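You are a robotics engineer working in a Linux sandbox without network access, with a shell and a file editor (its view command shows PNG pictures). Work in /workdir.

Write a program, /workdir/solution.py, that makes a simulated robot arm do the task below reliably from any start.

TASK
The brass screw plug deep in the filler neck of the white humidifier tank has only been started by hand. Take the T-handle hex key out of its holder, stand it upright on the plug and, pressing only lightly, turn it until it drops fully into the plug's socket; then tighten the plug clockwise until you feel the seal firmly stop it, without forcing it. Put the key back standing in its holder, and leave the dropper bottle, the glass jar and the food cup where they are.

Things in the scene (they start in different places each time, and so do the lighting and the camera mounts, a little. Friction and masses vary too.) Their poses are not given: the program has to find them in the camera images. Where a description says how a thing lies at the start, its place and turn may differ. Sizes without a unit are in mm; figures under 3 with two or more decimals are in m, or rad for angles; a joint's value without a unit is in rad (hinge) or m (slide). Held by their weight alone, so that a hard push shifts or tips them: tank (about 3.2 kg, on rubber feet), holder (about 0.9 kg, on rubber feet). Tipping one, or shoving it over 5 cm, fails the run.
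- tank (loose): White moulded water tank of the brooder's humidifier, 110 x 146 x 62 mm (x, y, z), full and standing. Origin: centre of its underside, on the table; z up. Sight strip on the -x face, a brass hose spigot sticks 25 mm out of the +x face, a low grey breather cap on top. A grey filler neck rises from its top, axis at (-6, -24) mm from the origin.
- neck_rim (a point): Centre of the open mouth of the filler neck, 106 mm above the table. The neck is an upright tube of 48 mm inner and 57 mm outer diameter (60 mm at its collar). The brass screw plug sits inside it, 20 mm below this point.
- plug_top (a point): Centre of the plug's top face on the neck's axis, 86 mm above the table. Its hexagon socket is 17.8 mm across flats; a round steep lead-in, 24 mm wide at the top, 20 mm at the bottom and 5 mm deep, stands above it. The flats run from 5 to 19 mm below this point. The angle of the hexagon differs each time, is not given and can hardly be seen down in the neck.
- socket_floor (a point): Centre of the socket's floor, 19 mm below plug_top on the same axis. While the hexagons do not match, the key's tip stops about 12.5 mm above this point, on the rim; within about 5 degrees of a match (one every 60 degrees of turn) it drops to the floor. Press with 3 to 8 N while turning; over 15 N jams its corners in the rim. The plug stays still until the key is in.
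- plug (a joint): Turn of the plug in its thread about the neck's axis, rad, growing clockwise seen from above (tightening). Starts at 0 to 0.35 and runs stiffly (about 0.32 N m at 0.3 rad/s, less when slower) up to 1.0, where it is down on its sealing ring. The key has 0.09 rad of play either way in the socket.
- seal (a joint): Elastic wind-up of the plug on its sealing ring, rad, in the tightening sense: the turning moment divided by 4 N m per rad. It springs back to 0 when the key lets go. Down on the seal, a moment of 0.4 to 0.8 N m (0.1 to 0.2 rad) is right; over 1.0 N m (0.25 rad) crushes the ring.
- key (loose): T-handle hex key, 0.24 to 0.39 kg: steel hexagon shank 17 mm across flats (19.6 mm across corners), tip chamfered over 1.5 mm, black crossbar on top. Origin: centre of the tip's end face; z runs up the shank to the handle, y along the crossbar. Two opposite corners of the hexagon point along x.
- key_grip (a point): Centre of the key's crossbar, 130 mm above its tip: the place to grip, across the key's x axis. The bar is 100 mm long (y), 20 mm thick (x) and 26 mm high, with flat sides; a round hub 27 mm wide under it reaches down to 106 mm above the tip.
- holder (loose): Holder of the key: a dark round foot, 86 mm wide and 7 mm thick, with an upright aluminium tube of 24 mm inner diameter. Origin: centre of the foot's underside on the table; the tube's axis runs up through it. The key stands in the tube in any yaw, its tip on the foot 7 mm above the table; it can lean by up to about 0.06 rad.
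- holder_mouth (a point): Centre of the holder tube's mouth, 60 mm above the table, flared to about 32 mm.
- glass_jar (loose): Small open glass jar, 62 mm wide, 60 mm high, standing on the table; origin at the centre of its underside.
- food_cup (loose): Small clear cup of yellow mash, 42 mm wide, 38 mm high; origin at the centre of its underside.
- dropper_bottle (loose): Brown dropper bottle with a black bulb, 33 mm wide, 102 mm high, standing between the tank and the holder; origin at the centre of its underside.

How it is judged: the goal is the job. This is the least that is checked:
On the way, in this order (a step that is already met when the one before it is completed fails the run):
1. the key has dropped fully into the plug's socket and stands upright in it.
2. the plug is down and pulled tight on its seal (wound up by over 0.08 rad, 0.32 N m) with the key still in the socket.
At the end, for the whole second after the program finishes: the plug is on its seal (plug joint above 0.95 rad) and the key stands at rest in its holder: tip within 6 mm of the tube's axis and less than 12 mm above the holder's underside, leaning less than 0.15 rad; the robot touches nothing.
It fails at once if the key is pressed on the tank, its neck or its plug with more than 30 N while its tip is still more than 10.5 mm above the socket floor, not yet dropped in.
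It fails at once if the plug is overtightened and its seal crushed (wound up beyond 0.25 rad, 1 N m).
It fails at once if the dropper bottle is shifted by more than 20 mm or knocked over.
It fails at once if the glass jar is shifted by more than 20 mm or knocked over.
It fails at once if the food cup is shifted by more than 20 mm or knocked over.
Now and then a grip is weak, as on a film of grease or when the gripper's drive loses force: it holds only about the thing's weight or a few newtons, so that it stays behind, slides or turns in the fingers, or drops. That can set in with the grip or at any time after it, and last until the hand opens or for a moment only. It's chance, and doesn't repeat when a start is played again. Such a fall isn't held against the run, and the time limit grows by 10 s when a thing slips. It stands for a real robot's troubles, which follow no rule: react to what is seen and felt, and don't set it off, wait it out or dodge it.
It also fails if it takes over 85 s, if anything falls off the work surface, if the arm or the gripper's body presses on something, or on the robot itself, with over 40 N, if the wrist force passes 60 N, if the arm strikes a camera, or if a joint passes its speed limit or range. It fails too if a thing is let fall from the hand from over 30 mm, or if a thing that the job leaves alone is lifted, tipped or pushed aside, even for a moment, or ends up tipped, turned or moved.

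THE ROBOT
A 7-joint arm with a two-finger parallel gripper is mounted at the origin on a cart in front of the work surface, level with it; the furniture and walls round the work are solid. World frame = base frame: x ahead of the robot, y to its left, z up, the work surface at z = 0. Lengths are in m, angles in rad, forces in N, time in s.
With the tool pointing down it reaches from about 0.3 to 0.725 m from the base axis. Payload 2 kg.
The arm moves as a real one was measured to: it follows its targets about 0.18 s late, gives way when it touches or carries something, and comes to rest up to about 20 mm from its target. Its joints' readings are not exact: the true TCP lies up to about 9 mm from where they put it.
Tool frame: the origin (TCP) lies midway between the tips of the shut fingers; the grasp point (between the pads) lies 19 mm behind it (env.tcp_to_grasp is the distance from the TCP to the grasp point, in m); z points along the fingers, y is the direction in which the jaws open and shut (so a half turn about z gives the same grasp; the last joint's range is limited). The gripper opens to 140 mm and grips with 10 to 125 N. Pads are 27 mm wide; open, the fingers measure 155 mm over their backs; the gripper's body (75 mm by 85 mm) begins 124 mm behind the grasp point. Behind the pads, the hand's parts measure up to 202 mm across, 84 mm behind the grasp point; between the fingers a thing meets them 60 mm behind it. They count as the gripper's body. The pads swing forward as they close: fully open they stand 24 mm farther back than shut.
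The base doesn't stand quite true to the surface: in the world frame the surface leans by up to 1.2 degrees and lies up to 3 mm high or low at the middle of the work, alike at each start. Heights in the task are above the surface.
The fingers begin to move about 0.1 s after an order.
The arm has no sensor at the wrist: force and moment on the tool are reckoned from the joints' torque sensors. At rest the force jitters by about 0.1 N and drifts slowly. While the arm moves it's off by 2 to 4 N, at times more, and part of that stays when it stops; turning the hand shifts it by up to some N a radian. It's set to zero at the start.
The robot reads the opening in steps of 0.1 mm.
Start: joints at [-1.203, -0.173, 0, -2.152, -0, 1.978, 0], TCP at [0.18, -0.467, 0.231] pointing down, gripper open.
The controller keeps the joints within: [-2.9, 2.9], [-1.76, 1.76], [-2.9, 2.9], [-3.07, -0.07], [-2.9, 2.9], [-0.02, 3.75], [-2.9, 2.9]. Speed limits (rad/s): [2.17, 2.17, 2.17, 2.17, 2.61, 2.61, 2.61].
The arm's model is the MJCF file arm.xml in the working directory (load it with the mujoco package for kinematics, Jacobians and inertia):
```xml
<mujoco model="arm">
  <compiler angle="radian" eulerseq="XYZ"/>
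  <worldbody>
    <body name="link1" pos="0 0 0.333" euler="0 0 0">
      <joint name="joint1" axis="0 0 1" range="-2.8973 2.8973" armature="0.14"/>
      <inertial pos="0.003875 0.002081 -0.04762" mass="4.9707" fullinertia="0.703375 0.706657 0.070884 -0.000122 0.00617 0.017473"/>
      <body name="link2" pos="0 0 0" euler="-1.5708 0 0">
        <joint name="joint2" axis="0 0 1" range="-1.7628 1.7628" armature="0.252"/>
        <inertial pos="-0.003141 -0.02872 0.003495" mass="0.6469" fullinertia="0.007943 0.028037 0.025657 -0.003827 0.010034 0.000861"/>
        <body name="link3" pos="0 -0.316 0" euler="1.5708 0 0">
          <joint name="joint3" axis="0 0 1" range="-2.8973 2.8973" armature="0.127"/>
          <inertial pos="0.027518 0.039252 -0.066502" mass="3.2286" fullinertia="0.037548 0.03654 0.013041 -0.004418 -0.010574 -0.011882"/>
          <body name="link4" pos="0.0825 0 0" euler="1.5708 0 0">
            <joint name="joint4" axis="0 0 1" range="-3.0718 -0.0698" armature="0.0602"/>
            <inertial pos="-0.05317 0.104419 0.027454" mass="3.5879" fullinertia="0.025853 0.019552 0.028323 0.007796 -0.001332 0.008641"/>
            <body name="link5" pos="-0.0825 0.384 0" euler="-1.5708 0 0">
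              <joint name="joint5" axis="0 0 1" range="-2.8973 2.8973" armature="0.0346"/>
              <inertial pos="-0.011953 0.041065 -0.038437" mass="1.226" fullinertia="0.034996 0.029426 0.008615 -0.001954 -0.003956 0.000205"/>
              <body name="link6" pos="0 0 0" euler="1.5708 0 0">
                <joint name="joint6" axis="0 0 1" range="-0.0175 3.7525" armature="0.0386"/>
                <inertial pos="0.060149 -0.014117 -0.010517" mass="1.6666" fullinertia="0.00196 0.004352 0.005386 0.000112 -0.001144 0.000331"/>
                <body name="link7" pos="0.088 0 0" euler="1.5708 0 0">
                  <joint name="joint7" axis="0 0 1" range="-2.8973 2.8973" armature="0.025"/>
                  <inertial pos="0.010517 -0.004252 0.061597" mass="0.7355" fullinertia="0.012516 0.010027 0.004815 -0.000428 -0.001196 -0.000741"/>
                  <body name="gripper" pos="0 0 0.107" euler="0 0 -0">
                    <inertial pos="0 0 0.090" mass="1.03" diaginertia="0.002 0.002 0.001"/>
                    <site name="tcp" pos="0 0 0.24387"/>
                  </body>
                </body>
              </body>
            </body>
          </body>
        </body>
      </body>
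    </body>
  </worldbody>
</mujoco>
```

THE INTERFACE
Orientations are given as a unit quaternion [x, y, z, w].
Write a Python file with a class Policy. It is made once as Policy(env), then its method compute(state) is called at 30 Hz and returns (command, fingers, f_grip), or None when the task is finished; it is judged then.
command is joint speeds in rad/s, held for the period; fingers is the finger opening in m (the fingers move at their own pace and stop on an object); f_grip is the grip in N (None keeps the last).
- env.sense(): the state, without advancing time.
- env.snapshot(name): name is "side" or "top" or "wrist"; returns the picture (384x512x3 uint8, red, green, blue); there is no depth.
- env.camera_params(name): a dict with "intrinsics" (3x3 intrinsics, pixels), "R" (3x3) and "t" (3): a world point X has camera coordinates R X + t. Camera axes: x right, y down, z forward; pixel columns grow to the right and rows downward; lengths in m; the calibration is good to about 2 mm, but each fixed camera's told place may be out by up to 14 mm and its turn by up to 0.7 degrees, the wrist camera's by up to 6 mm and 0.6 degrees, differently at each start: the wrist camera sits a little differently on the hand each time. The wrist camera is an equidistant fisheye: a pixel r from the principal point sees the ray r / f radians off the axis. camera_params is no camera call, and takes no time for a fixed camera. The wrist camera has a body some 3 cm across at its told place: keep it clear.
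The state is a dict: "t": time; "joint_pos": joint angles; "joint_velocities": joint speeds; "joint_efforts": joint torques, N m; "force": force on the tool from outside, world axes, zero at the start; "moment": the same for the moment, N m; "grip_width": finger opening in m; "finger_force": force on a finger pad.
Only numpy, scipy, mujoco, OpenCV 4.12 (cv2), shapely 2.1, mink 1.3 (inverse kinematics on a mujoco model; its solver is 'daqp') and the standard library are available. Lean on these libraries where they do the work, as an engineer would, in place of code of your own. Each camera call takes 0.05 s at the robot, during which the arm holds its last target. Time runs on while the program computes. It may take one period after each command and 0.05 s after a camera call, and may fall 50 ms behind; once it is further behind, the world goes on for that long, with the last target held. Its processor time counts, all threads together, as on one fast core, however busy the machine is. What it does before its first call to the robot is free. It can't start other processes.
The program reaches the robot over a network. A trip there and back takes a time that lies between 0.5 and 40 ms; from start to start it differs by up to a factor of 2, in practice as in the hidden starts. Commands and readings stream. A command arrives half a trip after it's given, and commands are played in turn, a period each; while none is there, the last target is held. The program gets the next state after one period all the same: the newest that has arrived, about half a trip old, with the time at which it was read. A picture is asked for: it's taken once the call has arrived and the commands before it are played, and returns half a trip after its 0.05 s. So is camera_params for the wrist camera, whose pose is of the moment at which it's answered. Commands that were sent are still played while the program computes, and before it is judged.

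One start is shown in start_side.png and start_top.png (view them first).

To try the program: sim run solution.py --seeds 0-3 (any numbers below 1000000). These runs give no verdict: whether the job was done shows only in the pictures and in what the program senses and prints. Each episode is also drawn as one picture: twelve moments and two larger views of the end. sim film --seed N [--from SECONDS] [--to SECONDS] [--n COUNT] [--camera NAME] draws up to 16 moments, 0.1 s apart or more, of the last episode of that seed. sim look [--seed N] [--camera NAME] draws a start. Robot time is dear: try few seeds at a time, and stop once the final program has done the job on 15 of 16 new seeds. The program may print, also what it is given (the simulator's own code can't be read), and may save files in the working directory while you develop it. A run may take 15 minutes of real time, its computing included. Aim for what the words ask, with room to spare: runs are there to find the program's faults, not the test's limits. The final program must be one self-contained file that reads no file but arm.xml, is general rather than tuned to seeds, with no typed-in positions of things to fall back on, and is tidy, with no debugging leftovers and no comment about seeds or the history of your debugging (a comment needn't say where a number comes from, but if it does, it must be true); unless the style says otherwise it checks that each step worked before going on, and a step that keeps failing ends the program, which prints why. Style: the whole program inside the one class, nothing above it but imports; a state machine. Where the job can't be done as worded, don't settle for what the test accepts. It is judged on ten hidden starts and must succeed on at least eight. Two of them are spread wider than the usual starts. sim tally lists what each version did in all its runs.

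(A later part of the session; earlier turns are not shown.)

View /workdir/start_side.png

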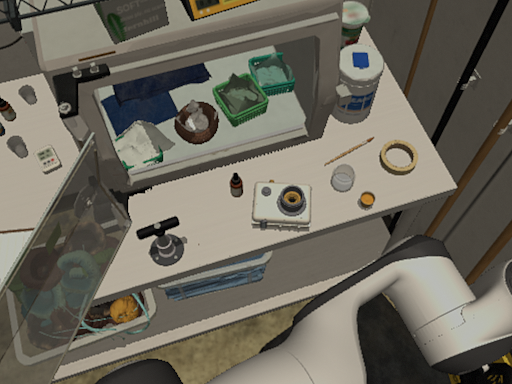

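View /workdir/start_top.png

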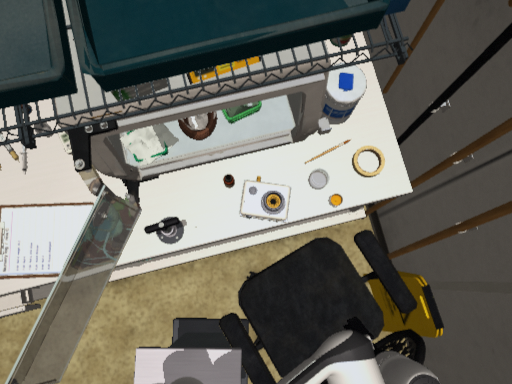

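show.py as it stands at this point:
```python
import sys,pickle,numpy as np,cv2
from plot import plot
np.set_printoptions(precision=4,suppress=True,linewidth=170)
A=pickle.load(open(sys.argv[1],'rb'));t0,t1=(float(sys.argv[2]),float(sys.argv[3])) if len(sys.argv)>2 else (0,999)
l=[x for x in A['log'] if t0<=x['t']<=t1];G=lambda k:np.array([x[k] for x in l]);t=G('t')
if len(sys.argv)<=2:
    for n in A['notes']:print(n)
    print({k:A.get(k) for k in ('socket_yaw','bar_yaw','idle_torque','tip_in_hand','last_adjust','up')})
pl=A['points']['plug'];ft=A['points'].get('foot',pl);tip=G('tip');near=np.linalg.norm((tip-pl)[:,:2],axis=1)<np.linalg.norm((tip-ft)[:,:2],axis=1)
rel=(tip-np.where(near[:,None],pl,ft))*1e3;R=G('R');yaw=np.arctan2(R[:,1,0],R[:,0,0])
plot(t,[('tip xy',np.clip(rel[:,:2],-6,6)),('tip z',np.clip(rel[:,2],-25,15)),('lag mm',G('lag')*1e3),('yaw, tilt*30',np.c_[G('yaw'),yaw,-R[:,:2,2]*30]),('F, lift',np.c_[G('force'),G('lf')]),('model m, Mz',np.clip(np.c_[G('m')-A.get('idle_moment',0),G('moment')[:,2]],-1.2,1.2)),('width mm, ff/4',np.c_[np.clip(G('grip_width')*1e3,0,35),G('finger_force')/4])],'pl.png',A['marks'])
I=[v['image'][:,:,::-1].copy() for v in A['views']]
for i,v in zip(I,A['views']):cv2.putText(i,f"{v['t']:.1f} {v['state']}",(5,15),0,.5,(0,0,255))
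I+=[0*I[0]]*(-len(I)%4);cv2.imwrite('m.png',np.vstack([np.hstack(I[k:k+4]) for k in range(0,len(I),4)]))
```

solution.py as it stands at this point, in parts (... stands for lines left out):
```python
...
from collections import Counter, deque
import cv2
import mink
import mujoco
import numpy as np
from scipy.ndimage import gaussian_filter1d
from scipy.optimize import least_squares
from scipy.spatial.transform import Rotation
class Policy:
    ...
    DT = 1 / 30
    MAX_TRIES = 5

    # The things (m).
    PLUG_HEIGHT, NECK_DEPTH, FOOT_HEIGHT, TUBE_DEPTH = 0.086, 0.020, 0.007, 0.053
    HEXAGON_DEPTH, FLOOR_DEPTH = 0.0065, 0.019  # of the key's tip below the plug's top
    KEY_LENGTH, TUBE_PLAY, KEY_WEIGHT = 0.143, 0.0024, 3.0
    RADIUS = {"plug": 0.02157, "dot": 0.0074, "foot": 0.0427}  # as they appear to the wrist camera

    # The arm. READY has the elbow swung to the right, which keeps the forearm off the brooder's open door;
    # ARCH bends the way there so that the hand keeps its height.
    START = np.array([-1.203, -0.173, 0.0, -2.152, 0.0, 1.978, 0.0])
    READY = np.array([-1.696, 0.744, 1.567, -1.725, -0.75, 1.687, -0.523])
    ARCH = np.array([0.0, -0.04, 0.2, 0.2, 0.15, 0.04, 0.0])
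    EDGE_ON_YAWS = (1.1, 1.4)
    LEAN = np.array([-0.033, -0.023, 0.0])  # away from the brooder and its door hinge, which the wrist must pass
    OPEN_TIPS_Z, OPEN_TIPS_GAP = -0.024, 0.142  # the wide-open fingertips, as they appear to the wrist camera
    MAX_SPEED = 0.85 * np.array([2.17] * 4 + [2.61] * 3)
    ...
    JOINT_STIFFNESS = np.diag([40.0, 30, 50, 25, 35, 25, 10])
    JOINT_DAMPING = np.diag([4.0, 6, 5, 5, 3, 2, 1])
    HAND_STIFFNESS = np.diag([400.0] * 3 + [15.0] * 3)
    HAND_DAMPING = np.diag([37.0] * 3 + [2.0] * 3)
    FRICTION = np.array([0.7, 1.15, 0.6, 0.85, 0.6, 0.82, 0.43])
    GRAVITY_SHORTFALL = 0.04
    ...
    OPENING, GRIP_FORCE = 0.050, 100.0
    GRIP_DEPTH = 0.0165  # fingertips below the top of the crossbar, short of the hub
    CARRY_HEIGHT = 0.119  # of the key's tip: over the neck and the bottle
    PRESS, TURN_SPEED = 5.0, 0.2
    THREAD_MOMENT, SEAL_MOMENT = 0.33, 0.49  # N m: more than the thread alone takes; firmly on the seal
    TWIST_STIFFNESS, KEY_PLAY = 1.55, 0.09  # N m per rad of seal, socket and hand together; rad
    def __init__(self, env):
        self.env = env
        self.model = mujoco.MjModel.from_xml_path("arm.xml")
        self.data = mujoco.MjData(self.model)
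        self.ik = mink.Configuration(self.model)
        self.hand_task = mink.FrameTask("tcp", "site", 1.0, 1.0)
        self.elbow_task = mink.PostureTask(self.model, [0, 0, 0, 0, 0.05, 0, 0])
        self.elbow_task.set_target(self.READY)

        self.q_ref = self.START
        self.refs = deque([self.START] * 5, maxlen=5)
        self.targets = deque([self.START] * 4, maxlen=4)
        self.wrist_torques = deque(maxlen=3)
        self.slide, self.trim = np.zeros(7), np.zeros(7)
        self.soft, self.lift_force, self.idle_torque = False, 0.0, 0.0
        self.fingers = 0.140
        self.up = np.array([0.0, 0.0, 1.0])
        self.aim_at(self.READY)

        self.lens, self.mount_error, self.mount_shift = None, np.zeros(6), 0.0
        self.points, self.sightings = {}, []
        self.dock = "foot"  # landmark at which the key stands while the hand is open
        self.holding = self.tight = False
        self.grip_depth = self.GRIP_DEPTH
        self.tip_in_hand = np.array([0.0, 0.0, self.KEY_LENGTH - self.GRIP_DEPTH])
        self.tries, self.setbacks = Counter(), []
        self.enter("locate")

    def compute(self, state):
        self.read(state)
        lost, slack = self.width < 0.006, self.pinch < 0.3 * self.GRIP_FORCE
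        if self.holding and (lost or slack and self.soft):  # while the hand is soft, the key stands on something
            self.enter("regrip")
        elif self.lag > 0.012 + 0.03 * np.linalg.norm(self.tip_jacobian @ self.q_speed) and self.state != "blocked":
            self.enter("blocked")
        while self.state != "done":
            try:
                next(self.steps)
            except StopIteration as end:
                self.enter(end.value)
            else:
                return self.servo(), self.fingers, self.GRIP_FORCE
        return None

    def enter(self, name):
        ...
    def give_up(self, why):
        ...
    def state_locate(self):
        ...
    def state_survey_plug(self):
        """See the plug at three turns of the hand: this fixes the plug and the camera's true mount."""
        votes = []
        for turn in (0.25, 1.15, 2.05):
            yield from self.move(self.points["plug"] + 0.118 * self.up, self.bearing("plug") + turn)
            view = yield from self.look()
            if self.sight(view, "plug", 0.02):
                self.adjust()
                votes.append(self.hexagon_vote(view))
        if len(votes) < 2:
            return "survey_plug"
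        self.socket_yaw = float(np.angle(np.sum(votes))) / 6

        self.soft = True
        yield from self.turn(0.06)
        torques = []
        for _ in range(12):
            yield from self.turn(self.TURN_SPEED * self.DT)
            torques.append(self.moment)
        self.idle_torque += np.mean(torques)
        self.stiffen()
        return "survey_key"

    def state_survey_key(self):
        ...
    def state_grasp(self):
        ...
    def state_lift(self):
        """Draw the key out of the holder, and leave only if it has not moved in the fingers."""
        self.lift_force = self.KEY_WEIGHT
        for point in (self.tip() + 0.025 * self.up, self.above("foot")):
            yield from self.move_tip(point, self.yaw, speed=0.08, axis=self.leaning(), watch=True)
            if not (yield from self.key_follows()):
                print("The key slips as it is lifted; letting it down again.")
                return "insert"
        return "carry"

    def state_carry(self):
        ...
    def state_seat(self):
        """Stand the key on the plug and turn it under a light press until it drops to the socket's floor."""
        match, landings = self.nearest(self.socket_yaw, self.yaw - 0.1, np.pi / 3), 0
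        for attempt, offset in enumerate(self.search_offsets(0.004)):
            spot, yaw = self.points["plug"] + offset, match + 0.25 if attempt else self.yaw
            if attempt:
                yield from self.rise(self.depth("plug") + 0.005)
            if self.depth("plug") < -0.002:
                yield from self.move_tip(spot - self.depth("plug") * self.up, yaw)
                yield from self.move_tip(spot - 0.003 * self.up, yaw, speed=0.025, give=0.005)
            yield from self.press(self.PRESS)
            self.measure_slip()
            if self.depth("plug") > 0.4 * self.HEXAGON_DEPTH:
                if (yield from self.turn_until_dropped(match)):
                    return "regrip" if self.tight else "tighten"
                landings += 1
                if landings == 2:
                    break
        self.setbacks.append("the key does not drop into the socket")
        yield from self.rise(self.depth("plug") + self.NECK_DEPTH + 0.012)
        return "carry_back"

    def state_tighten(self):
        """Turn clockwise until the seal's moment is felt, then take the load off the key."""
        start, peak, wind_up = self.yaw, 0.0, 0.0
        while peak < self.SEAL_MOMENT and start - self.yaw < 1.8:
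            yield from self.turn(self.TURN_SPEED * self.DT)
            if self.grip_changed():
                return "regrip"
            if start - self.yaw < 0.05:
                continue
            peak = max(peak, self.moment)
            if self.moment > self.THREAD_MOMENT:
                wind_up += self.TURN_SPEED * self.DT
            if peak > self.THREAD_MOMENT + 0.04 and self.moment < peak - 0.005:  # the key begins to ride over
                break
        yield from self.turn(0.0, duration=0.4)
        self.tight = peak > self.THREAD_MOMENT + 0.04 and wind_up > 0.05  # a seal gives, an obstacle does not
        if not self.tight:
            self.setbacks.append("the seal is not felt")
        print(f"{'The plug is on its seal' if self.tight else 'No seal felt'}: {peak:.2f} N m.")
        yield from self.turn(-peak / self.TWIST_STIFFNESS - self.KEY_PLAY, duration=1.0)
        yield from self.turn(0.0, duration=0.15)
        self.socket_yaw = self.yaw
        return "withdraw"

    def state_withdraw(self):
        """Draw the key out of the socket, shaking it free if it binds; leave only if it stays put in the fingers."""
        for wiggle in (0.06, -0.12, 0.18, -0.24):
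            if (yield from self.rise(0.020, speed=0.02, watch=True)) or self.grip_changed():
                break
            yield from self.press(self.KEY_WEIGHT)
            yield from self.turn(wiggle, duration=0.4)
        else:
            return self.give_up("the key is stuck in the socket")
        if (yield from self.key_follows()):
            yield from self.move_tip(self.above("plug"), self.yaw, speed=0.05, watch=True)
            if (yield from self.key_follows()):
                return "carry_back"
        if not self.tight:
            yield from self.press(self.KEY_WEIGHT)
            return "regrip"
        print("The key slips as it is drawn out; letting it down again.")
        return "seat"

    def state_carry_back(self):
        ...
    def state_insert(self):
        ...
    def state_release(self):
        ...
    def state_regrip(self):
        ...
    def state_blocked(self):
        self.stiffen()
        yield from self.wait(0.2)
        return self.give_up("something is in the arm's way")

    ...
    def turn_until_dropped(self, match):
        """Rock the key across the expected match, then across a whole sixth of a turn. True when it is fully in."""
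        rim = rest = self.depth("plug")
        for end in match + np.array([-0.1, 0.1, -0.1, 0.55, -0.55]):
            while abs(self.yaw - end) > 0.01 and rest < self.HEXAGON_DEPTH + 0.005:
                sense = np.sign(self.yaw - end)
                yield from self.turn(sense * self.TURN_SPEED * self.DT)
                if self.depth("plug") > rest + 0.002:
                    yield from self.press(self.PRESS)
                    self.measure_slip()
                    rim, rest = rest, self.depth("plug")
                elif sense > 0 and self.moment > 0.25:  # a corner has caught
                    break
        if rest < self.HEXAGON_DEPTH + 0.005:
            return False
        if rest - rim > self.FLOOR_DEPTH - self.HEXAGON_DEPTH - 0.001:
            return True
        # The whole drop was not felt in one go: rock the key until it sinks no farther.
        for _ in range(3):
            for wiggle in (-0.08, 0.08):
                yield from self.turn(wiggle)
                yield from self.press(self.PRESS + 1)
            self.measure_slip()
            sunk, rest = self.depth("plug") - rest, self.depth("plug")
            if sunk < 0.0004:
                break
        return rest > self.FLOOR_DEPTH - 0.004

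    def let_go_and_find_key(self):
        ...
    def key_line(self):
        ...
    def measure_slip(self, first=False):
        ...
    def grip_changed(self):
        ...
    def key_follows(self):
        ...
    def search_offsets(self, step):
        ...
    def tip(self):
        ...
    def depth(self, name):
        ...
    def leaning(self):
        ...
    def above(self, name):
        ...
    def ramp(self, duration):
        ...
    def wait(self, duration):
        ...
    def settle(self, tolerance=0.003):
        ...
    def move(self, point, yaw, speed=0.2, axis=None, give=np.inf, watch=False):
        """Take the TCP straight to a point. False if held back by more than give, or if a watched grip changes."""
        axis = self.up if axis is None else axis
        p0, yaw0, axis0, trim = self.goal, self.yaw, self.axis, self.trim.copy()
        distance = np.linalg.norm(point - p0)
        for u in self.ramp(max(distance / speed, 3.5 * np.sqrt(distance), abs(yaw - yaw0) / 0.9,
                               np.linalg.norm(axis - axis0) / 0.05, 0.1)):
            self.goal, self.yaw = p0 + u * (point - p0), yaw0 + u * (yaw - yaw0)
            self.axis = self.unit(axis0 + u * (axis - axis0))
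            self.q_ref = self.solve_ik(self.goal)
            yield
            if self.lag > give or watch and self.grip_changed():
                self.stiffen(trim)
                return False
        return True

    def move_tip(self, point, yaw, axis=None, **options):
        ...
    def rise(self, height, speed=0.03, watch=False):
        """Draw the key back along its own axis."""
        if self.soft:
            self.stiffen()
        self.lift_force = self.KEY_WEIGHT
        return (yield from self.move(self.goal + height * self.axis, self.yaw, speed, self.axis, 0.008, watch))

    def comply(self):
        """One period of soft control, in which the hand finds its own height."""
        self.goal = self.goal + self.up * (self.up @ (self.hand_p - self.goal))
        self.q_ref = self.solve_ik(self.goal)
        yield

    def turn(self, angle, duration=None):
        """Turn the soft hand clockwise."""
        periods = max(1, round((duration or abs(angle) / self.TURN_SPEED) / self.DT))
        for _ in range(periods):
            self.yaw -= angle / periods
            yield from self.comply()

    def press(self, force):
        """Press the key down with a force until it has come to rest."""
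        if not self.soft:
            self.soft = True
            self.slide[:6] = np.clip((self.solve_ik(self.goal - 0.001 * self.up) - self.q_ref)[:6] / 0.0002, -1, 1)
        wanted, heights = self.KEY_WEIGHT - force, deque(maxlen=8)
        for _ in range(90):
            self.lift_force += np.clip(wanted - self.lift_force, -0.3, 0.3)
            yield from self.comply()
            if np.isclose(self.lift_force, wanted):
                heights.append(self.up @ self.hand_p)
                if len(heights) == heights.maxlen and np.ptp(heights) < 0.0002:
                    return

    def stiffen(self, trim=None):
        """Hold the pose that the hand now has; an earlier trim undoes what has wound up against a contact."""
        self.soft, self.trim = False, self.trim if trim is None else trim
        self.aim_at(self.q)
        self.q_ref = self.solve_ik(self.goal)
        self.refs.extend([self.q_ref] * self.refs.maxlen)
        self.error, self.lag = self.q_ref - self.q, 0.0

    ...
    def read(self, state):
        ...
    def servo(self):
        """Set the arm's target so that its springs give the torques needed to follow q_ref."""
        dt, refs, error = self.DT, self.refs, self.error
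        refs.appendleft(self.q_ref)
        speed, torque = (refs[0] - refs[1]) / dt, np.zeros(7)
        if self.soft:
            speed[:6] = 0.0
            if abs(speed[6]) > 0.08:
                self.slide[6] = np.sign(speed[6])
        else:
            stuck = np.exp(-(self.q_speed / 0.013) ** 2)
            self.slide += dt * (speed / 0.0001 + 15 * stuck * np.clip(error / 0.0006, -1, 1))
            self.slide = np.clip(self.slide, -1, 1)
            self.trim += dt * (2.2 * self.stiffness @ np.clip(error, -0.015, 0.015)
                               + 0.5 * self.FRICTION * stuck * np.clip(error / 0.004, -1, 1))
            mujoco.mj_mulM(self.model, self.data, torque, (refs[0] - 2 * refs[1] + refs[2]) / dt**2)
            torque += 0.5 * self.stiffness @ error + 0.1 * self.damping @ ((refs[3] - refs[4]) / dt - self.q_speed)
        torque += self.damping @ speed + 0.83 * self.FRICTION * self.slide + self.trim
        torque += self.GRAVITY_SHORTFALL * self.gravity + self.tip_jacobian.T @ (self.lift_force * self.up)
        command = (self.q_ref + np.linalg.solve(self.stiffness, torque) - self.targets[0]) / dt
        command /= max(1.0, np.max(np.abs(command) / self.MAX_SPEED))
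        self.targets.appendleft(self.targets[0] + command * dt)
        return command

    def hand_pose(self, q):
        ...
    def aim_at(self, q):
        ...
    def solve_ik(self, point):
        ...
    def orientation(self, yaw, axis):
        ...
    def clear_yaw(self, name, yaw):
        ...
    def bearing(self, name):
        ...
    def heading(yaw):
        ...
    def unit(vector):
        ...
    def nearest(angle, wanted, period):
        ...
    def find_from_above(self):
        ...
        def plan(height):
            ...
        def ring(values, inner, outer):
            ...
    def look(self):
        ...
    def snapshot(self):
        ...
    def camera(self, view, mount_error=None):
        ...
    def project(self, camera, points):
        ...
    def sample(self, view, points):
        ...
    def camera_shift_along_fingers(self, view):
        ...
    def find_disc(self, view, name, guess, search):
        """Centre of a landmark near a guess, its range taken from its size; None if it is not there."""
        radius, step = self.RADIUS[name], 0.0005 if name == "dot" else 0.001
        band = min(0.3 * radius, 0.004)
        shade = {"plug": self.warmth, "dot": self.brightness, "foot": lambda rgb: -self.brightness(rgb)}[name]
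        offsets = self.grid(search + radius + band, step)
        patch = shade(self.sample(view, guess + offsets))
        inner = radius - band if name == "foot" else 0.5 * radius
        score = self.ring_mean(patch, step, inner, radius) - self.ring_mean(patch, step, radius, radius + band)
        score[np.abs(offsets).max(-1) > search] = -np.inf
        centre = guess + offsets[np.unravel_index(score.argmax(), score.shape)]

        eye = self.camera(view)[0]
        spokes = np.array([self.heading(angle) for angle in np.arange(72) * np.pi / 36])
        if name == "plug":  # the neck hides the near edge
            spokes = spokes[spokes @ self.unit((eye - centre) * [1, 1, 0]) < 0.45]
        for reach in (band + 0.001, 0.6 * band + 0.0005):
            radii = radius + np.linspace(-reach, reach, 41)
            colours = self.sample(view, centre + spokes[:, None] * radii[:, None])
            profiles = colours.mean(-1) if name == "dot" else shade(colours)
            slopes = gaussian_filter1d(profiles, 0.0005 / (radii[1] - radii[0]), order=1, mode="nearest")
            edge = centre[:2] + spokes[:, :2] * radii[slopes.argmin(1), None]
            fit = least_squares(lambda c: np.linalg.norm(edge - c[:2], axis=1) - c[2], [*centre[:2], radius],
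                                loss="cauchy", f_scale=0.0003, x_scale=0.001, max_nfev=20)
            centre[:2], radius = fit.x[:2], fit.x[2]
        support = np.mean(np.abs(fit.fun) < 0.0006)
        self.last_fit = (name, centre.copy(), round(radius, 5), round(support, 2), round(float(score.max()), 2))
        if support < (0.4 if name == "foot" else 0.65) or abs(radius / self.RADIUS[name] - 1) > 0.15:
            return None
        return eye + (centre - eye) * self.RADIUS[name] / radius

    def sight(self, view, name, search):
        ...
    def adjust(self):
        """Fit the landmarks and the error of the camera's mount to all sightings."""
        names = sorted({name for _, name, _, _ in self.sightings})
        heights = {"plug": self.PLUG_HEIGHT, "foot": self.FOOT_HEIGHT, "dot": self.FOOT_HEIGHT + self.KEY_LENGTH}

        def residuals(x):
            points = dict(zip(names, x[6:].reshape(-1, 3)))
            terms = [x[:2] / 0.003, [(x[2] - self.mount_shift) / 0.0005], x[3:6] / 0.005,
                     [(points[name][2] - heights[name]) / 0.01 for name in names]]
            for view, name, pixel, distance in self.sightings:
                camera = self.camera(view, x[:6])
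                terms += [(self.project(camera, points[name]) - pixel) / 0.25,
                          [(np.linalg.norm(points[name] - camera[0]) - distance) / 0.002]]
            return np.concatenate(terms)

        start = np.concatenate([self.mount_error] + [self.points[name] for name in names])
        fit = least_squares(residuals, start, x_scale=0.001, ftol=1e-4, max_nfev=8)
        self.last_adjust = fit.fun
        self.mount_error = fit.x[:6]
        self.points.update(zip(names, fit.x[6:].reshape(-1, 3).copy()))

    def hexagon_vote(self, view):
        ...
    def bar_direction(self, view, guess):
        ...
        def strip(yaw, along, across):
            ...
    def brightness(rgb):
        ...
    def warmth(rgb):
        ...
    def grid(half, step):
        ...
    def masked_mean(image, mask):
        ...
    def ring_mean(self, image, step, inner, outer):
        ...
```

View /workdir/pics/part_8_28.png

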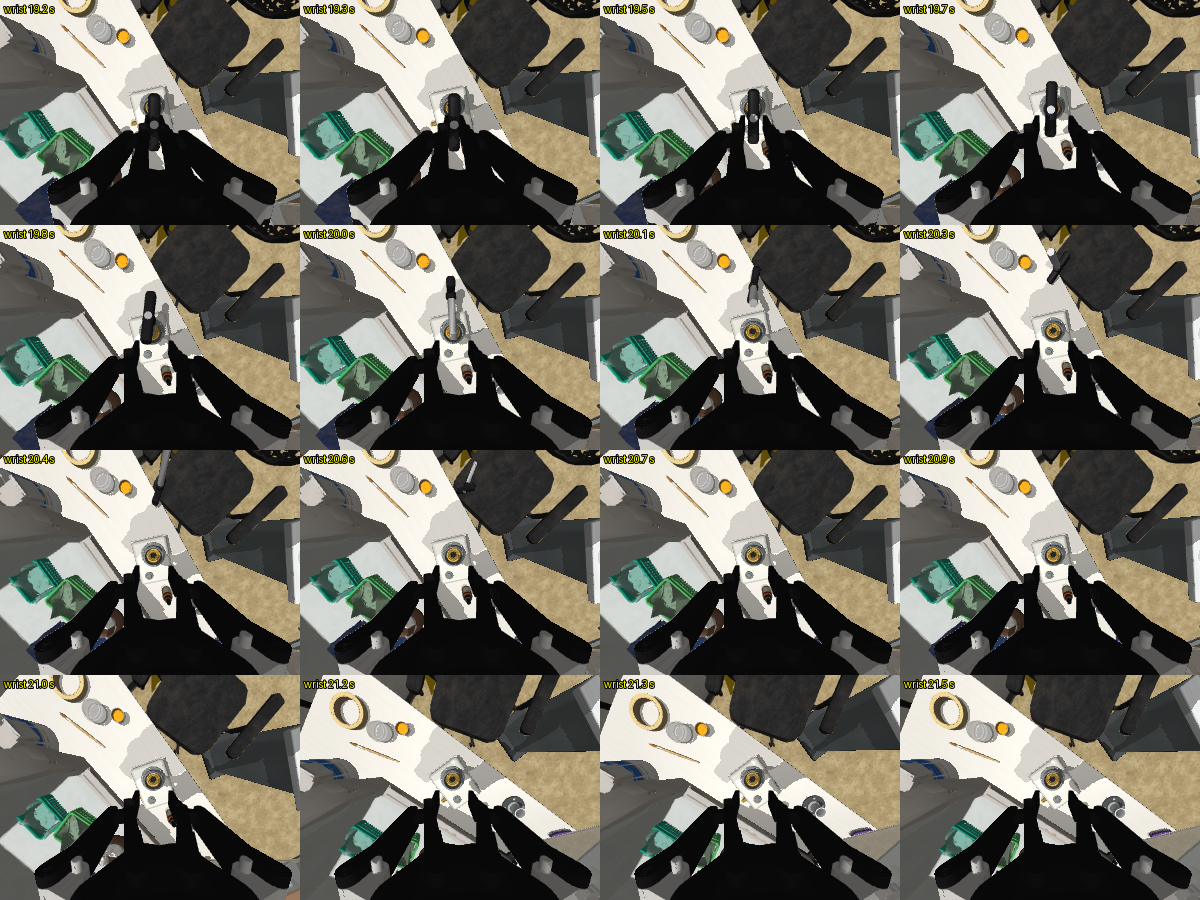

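```bash
cd /workdir; python - <<'E'
s=open('solution.py').read()
def rep(a,b):
    global s
    assert s.count(a)==1,(s.count(a),a); s=s.replace(a,b)
def between(a,b,new):
    global s
    i=s.index(a);j=s.index(b,i);s=s[:i]+new+s[j:]
rep('''        lost, slack = self.width < 0.006, self.pinch < 0.3 * self.GRIP_FORCE
        if self.holding and (lost or slack and self.soft):  # while the hand is soft, the key stands on something
''','''        if self.holding and self.width < 0.006:
''')
between("    def comply(","    def turn(self",'''    def comply(self):
        """One period of soft control, in which the hand finds its own height."""
        if self.holding:  # a slack hand would slide down over the key, so it leaves the pressing to the key's weight
            wanted = self.KEY_WEIGHT - self.pressing if self.pinch > 0.3 * self.GRIP_FORCE else 0.0
            self.lift_force += np.clip(wanted - self.lift_force, -0.3, 0.3)
        self.goal = self.goal + self.up * (self.up @ (self.hand_p - self.goal))
        self.q_ref = self.solve_ik(self.goal)
        yield

''')
between("        wanted, heights = self.KEY_WEIGHT - force","    def stiffen(",'''        self.pressing, history = force, deque(maxlen=8)
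        for _ in range(90):
            yield from self.comply()
            history.append((self.up @ self.hand_p, self.lift_force))
            if len(history) == history.maxlen and np.all(np.ptp(history, axis=0) < (0.0002, 0.01)):
                return

''')
rep("self.soft, self.lift_force, self.idle_torque = False, 0.0, 0.0","self.soft, self.pressing, self.lift_force, self.idle_torque = False, 0.0, 0.0, 0.0")
rep('''                elif sense > 0 and self.moment > 0.25:  # a corner has caught
                    break
''','''                elif sense > 0 and self.moment > 0.25:  # a corner has caught
                    break
            if rest < self.HEXAGON_DEPTH + 0.005 and (self.measure_slip() or 0.0) > 0.002:  # it sank in the fingers
                rim, rest = rest, self.depth("plug")
''')
open('solution.py','w').write(s)
E
cat > inj1.txt <<'E'
Dev=Policy
class Policy(Dev):
    # fault injection: slack grip from just above the plug, and again early in the first withdrawal
    weak=False
    def compute(s,st):
        r=super().compute(st)
        if r is None: return r
        if s.state=='seat' and s.tries['seat']==1 and s.depth('plug')>-0.008 or s.state=='withdraw' and s.tries['withdraw']==1 and s.depth('plug')<0.014: s.weak=True
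        if not s.holding: s.weak=False
        return (r[0],0.0198,10) if s.weak else r
E
python mkdev.py inj1.txt && cp dev.py dev1.py && sim run dev1.py --seeds 28; python show.py $(ls -t d/r*.pkl | head -1) 17 90
```

View /workdir/pl.png

```text
seed 28: ran (52.77 s, 0.7 s of it while the program computed)
  peaks (forces smoothed over 0.04 s; joint_speed as a share of its limit): {'wrist_N': 6.82, 'joint_speed': 0.73}
  printed:
    The grip is not sound; taking the key anew.
    The plug is on its seal: 0.50 N m.
    The key slips as it is drawn out; letting it down again.
    The grip is not sound; taking the key anew.
    Done: the key stands in its holder.
    /workdir/d/r247588_5580.pkl [(0, 'locate'), (4.5, 'survey_plug'), (8.9, 'survey_key'), (12.0, 'grasp'), (14.3, 'lift'), (16.4, 'carry'), (18.5, 'seat'), (22.8, 'tighten'), (22.8, 'regrip'), (24.4, 'grasp'), (26.7, 'seat'), (28.7, 'tighten'), (36.3, 'withdraw'), (36.8, 'seat'), (39.4, 'regrip'), (40.8, 'grasp'), (43.0, 'withdraw'), (45.0, 'carry_back'), (46.8, 'insert'), (50.0, 'release'), (51.3, 'done')]
    {'plug': array([ 0.6253, -0.2055,  0.0858]), 'dot': array([0.5293, 0.0407, 0.1497]), 'foot': array([0.5271, 0.0367, 0.0051])} [ 0.0034 -0.0008 -0.0032  0.0028  0.0062 -0.0025] [0.0075 0.0226 0.9997] -0.003147898645237195
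seed 28 drawn, picture: /workdir/pics/film_24_28.png
1 run
```

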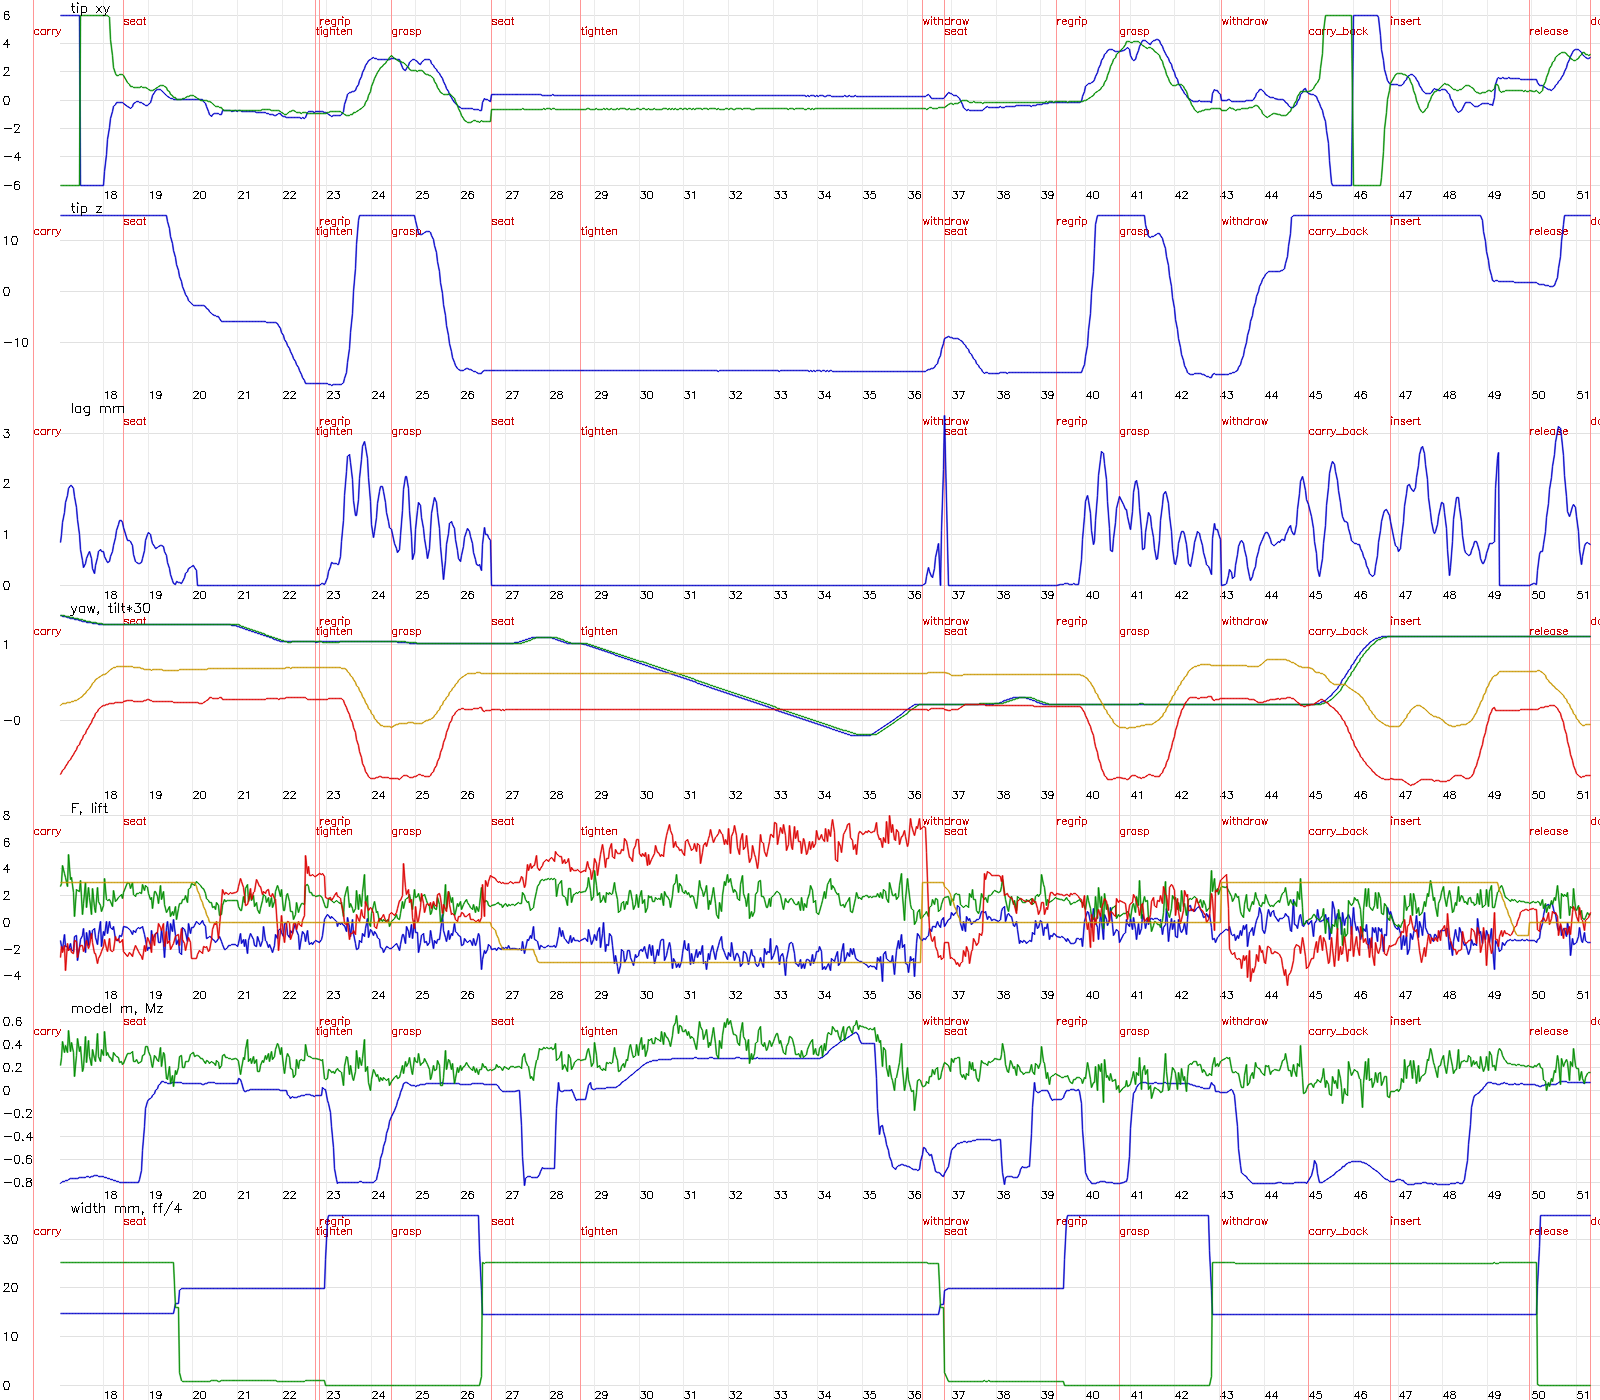

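```bash
cd /workdir; python - <<'E'
s=open('solution.py').read()
def rep(a,b):
    global s
    assert s.count(a)==1,(s.count(a),a); s=s.replace(a,b)
rep('"plug": 0.02157,','"plug": 0.0215,')
rep('''            yield from self.move_tip(point, self.yaw, speed=0.08, axis=self.leaning(), watch=True)
            if not (yield from self.key_follows()):
''','''            arrived = yield from self.move_tip(point, self.yaw, speed=0.08, axis=self.leaning(), watch=True)
            if not (arrived and (yield from self.key_follows())):
''')
rep('''            yield from self.move_tip(self.above("plug"), self.yaw, speed=0.05, watch=True)
            if (yield from self.key_follows()):
                return "carry_back"
        if not self.tight:
            yield from self.press(self.KEY_WEIGHT)
            return "regrip"
''','''            arrived = yield from self.move_tip(self.above("plug"), self.yaw, speed=0.05, watch=True)
            if arrived and (yield from self.key_follows()):
                return "carry_back"
''')
rep('''        print("The key slips as it is drawn out; letting it down again.")
''','''        print("The key slips as it is drawn out; letting it down again.")
        yield from self.settle()
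''')
rep('''                print("The key slips as it is lifted; letting it down again.")
''','''                print("The key slips as it is lifted; letting it down again.")
                yield from self.settle()
                self.measure_slip()
''')
rep('''            if self.lag > give or watch and self.grip_changed():
                self.stiffen(trim)
                return False
''','''            if self.lag > give:
                self.stiffen(trim)
                return False
            if watch and self.grip_changed():
                return False
''')
rep('''        self.stiffen()
        self.holding, self.lift_force, self.fingers''','''        if self.soft:
            self.stiffen()
        self.holding, self.lift_force, self.fingers''')
rep('''                if (yield from self.turn_until_dropped(match)):
''','''                if (yield from self.turn_until_dropped(match)):
                    self.points["plug"] += (self.FLOOR_DEPTH - self.depth("plug")) * self.up
''')
rep("        start, peak, wind_up = self.yaw, 0.0, 0.0\n","        start, peak, wind_up, self.pressing = self.yaw, 0.0, 0.0, self.PRESS - 1\n")
rep("return rest > self.FLOOR_DEPTH - 0.004","return rest > self.FLOOR_DEPTH - 0.0045")
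rep("        self.last_adjust = fit.fun\n","")
rep('''        self.last_fit = (name, centre.copy(), round(radius, 5), round(support, 2), round(float(score.max()), 2))\n''',"")
rep('''        self.tip_in_hand = np.array(''','''        self.bar_yaw = self.socket_yaw = self.sound_grip = self.dot_in_hand = None
        self.tip_in_hand = np.array(''')
open('solution.py','w').write(s)
E
cat > t7.py <<'E'
from solution import *
import shapely
from shapely import affinity as af
np.set_printoptions(precision=2,suppress=True,linewidth=170)
p=Policy(None);p.up=p.unit(np.array([0,.025,1]));lo=np.full(7,9.);hi=-lo;worst=0
for r in (.45,.55,.65,.73,.75):
  for b in (-.7,-.3,.25):
    for z in (.125,.26):
      for dy in (-1.0,3.02):
        p.q_ref=p.READY.copy();p.q_ref[6]=.5-dy;p.yaw=b+dy;p.axis=p.leaning();P=np.array([r*np.cos(b),r*np.sin(b),z])
        for _ in range(25):p.q_ref=p.solve_ik(P)
        e=np.linalg.norm(p.hand_pose(p.q_ref)[0]-P);lo=np.minimum(lo,p.q_ref);hi=np.maximum(hi,p.q_ref)
        if e>.001:print('miss',r,b,z,dy,e)
print(lo,hi)
o=np.load('dist.npy');door=shapely.LineString([(.565,.148),(.1,.342)])
handle=af.rotate(shapely.box(0,-.027,.088,.027),-45,origin=(0,0));fing=shapely.box(-.02,-.077,.02,.077)
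def clr(shape,xy,yaw):
    g=af.translate(af.rotate(shape,yaw,origin=(0,0),use_radians=True),*xy);d=g.distance(door)
    if d==0:d=min((np.array(c)-[.565,.148])@[-.385,-.923] for c in g.intersection(door.buffer(.06,cap_style='flat')).exterior.coords)
    return round(d*1e3)
for s,_,_,nx,ny,kx,ky,by in o:
    if ky>0.03:
        y=np.clip(np.clip(by,1.1,1.4),by-.45,by+.45);c=[clr(handle,(kx,ky),y),clr(fing,(kx,ky),y),clr(handle,(kx,ky),1.1)]
        if min(c)<12:print(int(s),round(kx,3),round(ky,3),'bar %.2f grasp %.2f'%(by,y),c)
E
python t7.py
```

```text
[-2.56  0.64  0.97 -2.47 -0.75  1.45 -2.8 ] [-0.18  0.93  2.14 -0.78 -0.75  2.08  1.63]
18 0.545 0.072 bar 2.09 grasp 1.64 [7, 54, 39]
80 0.523 0.097 bar 1.92 grasp 1.47 [-27, 35, 8]
106 0.543 0.085 bar 1.92 grasp 1.47 [8, 45, 26]
118 0.498 0.092 bar 2.09 grasp 1.64 [-15, 30, 5]
124 0.525 0.092 bar 2.27 grasp 1.82 [-24, 24, 13]
```

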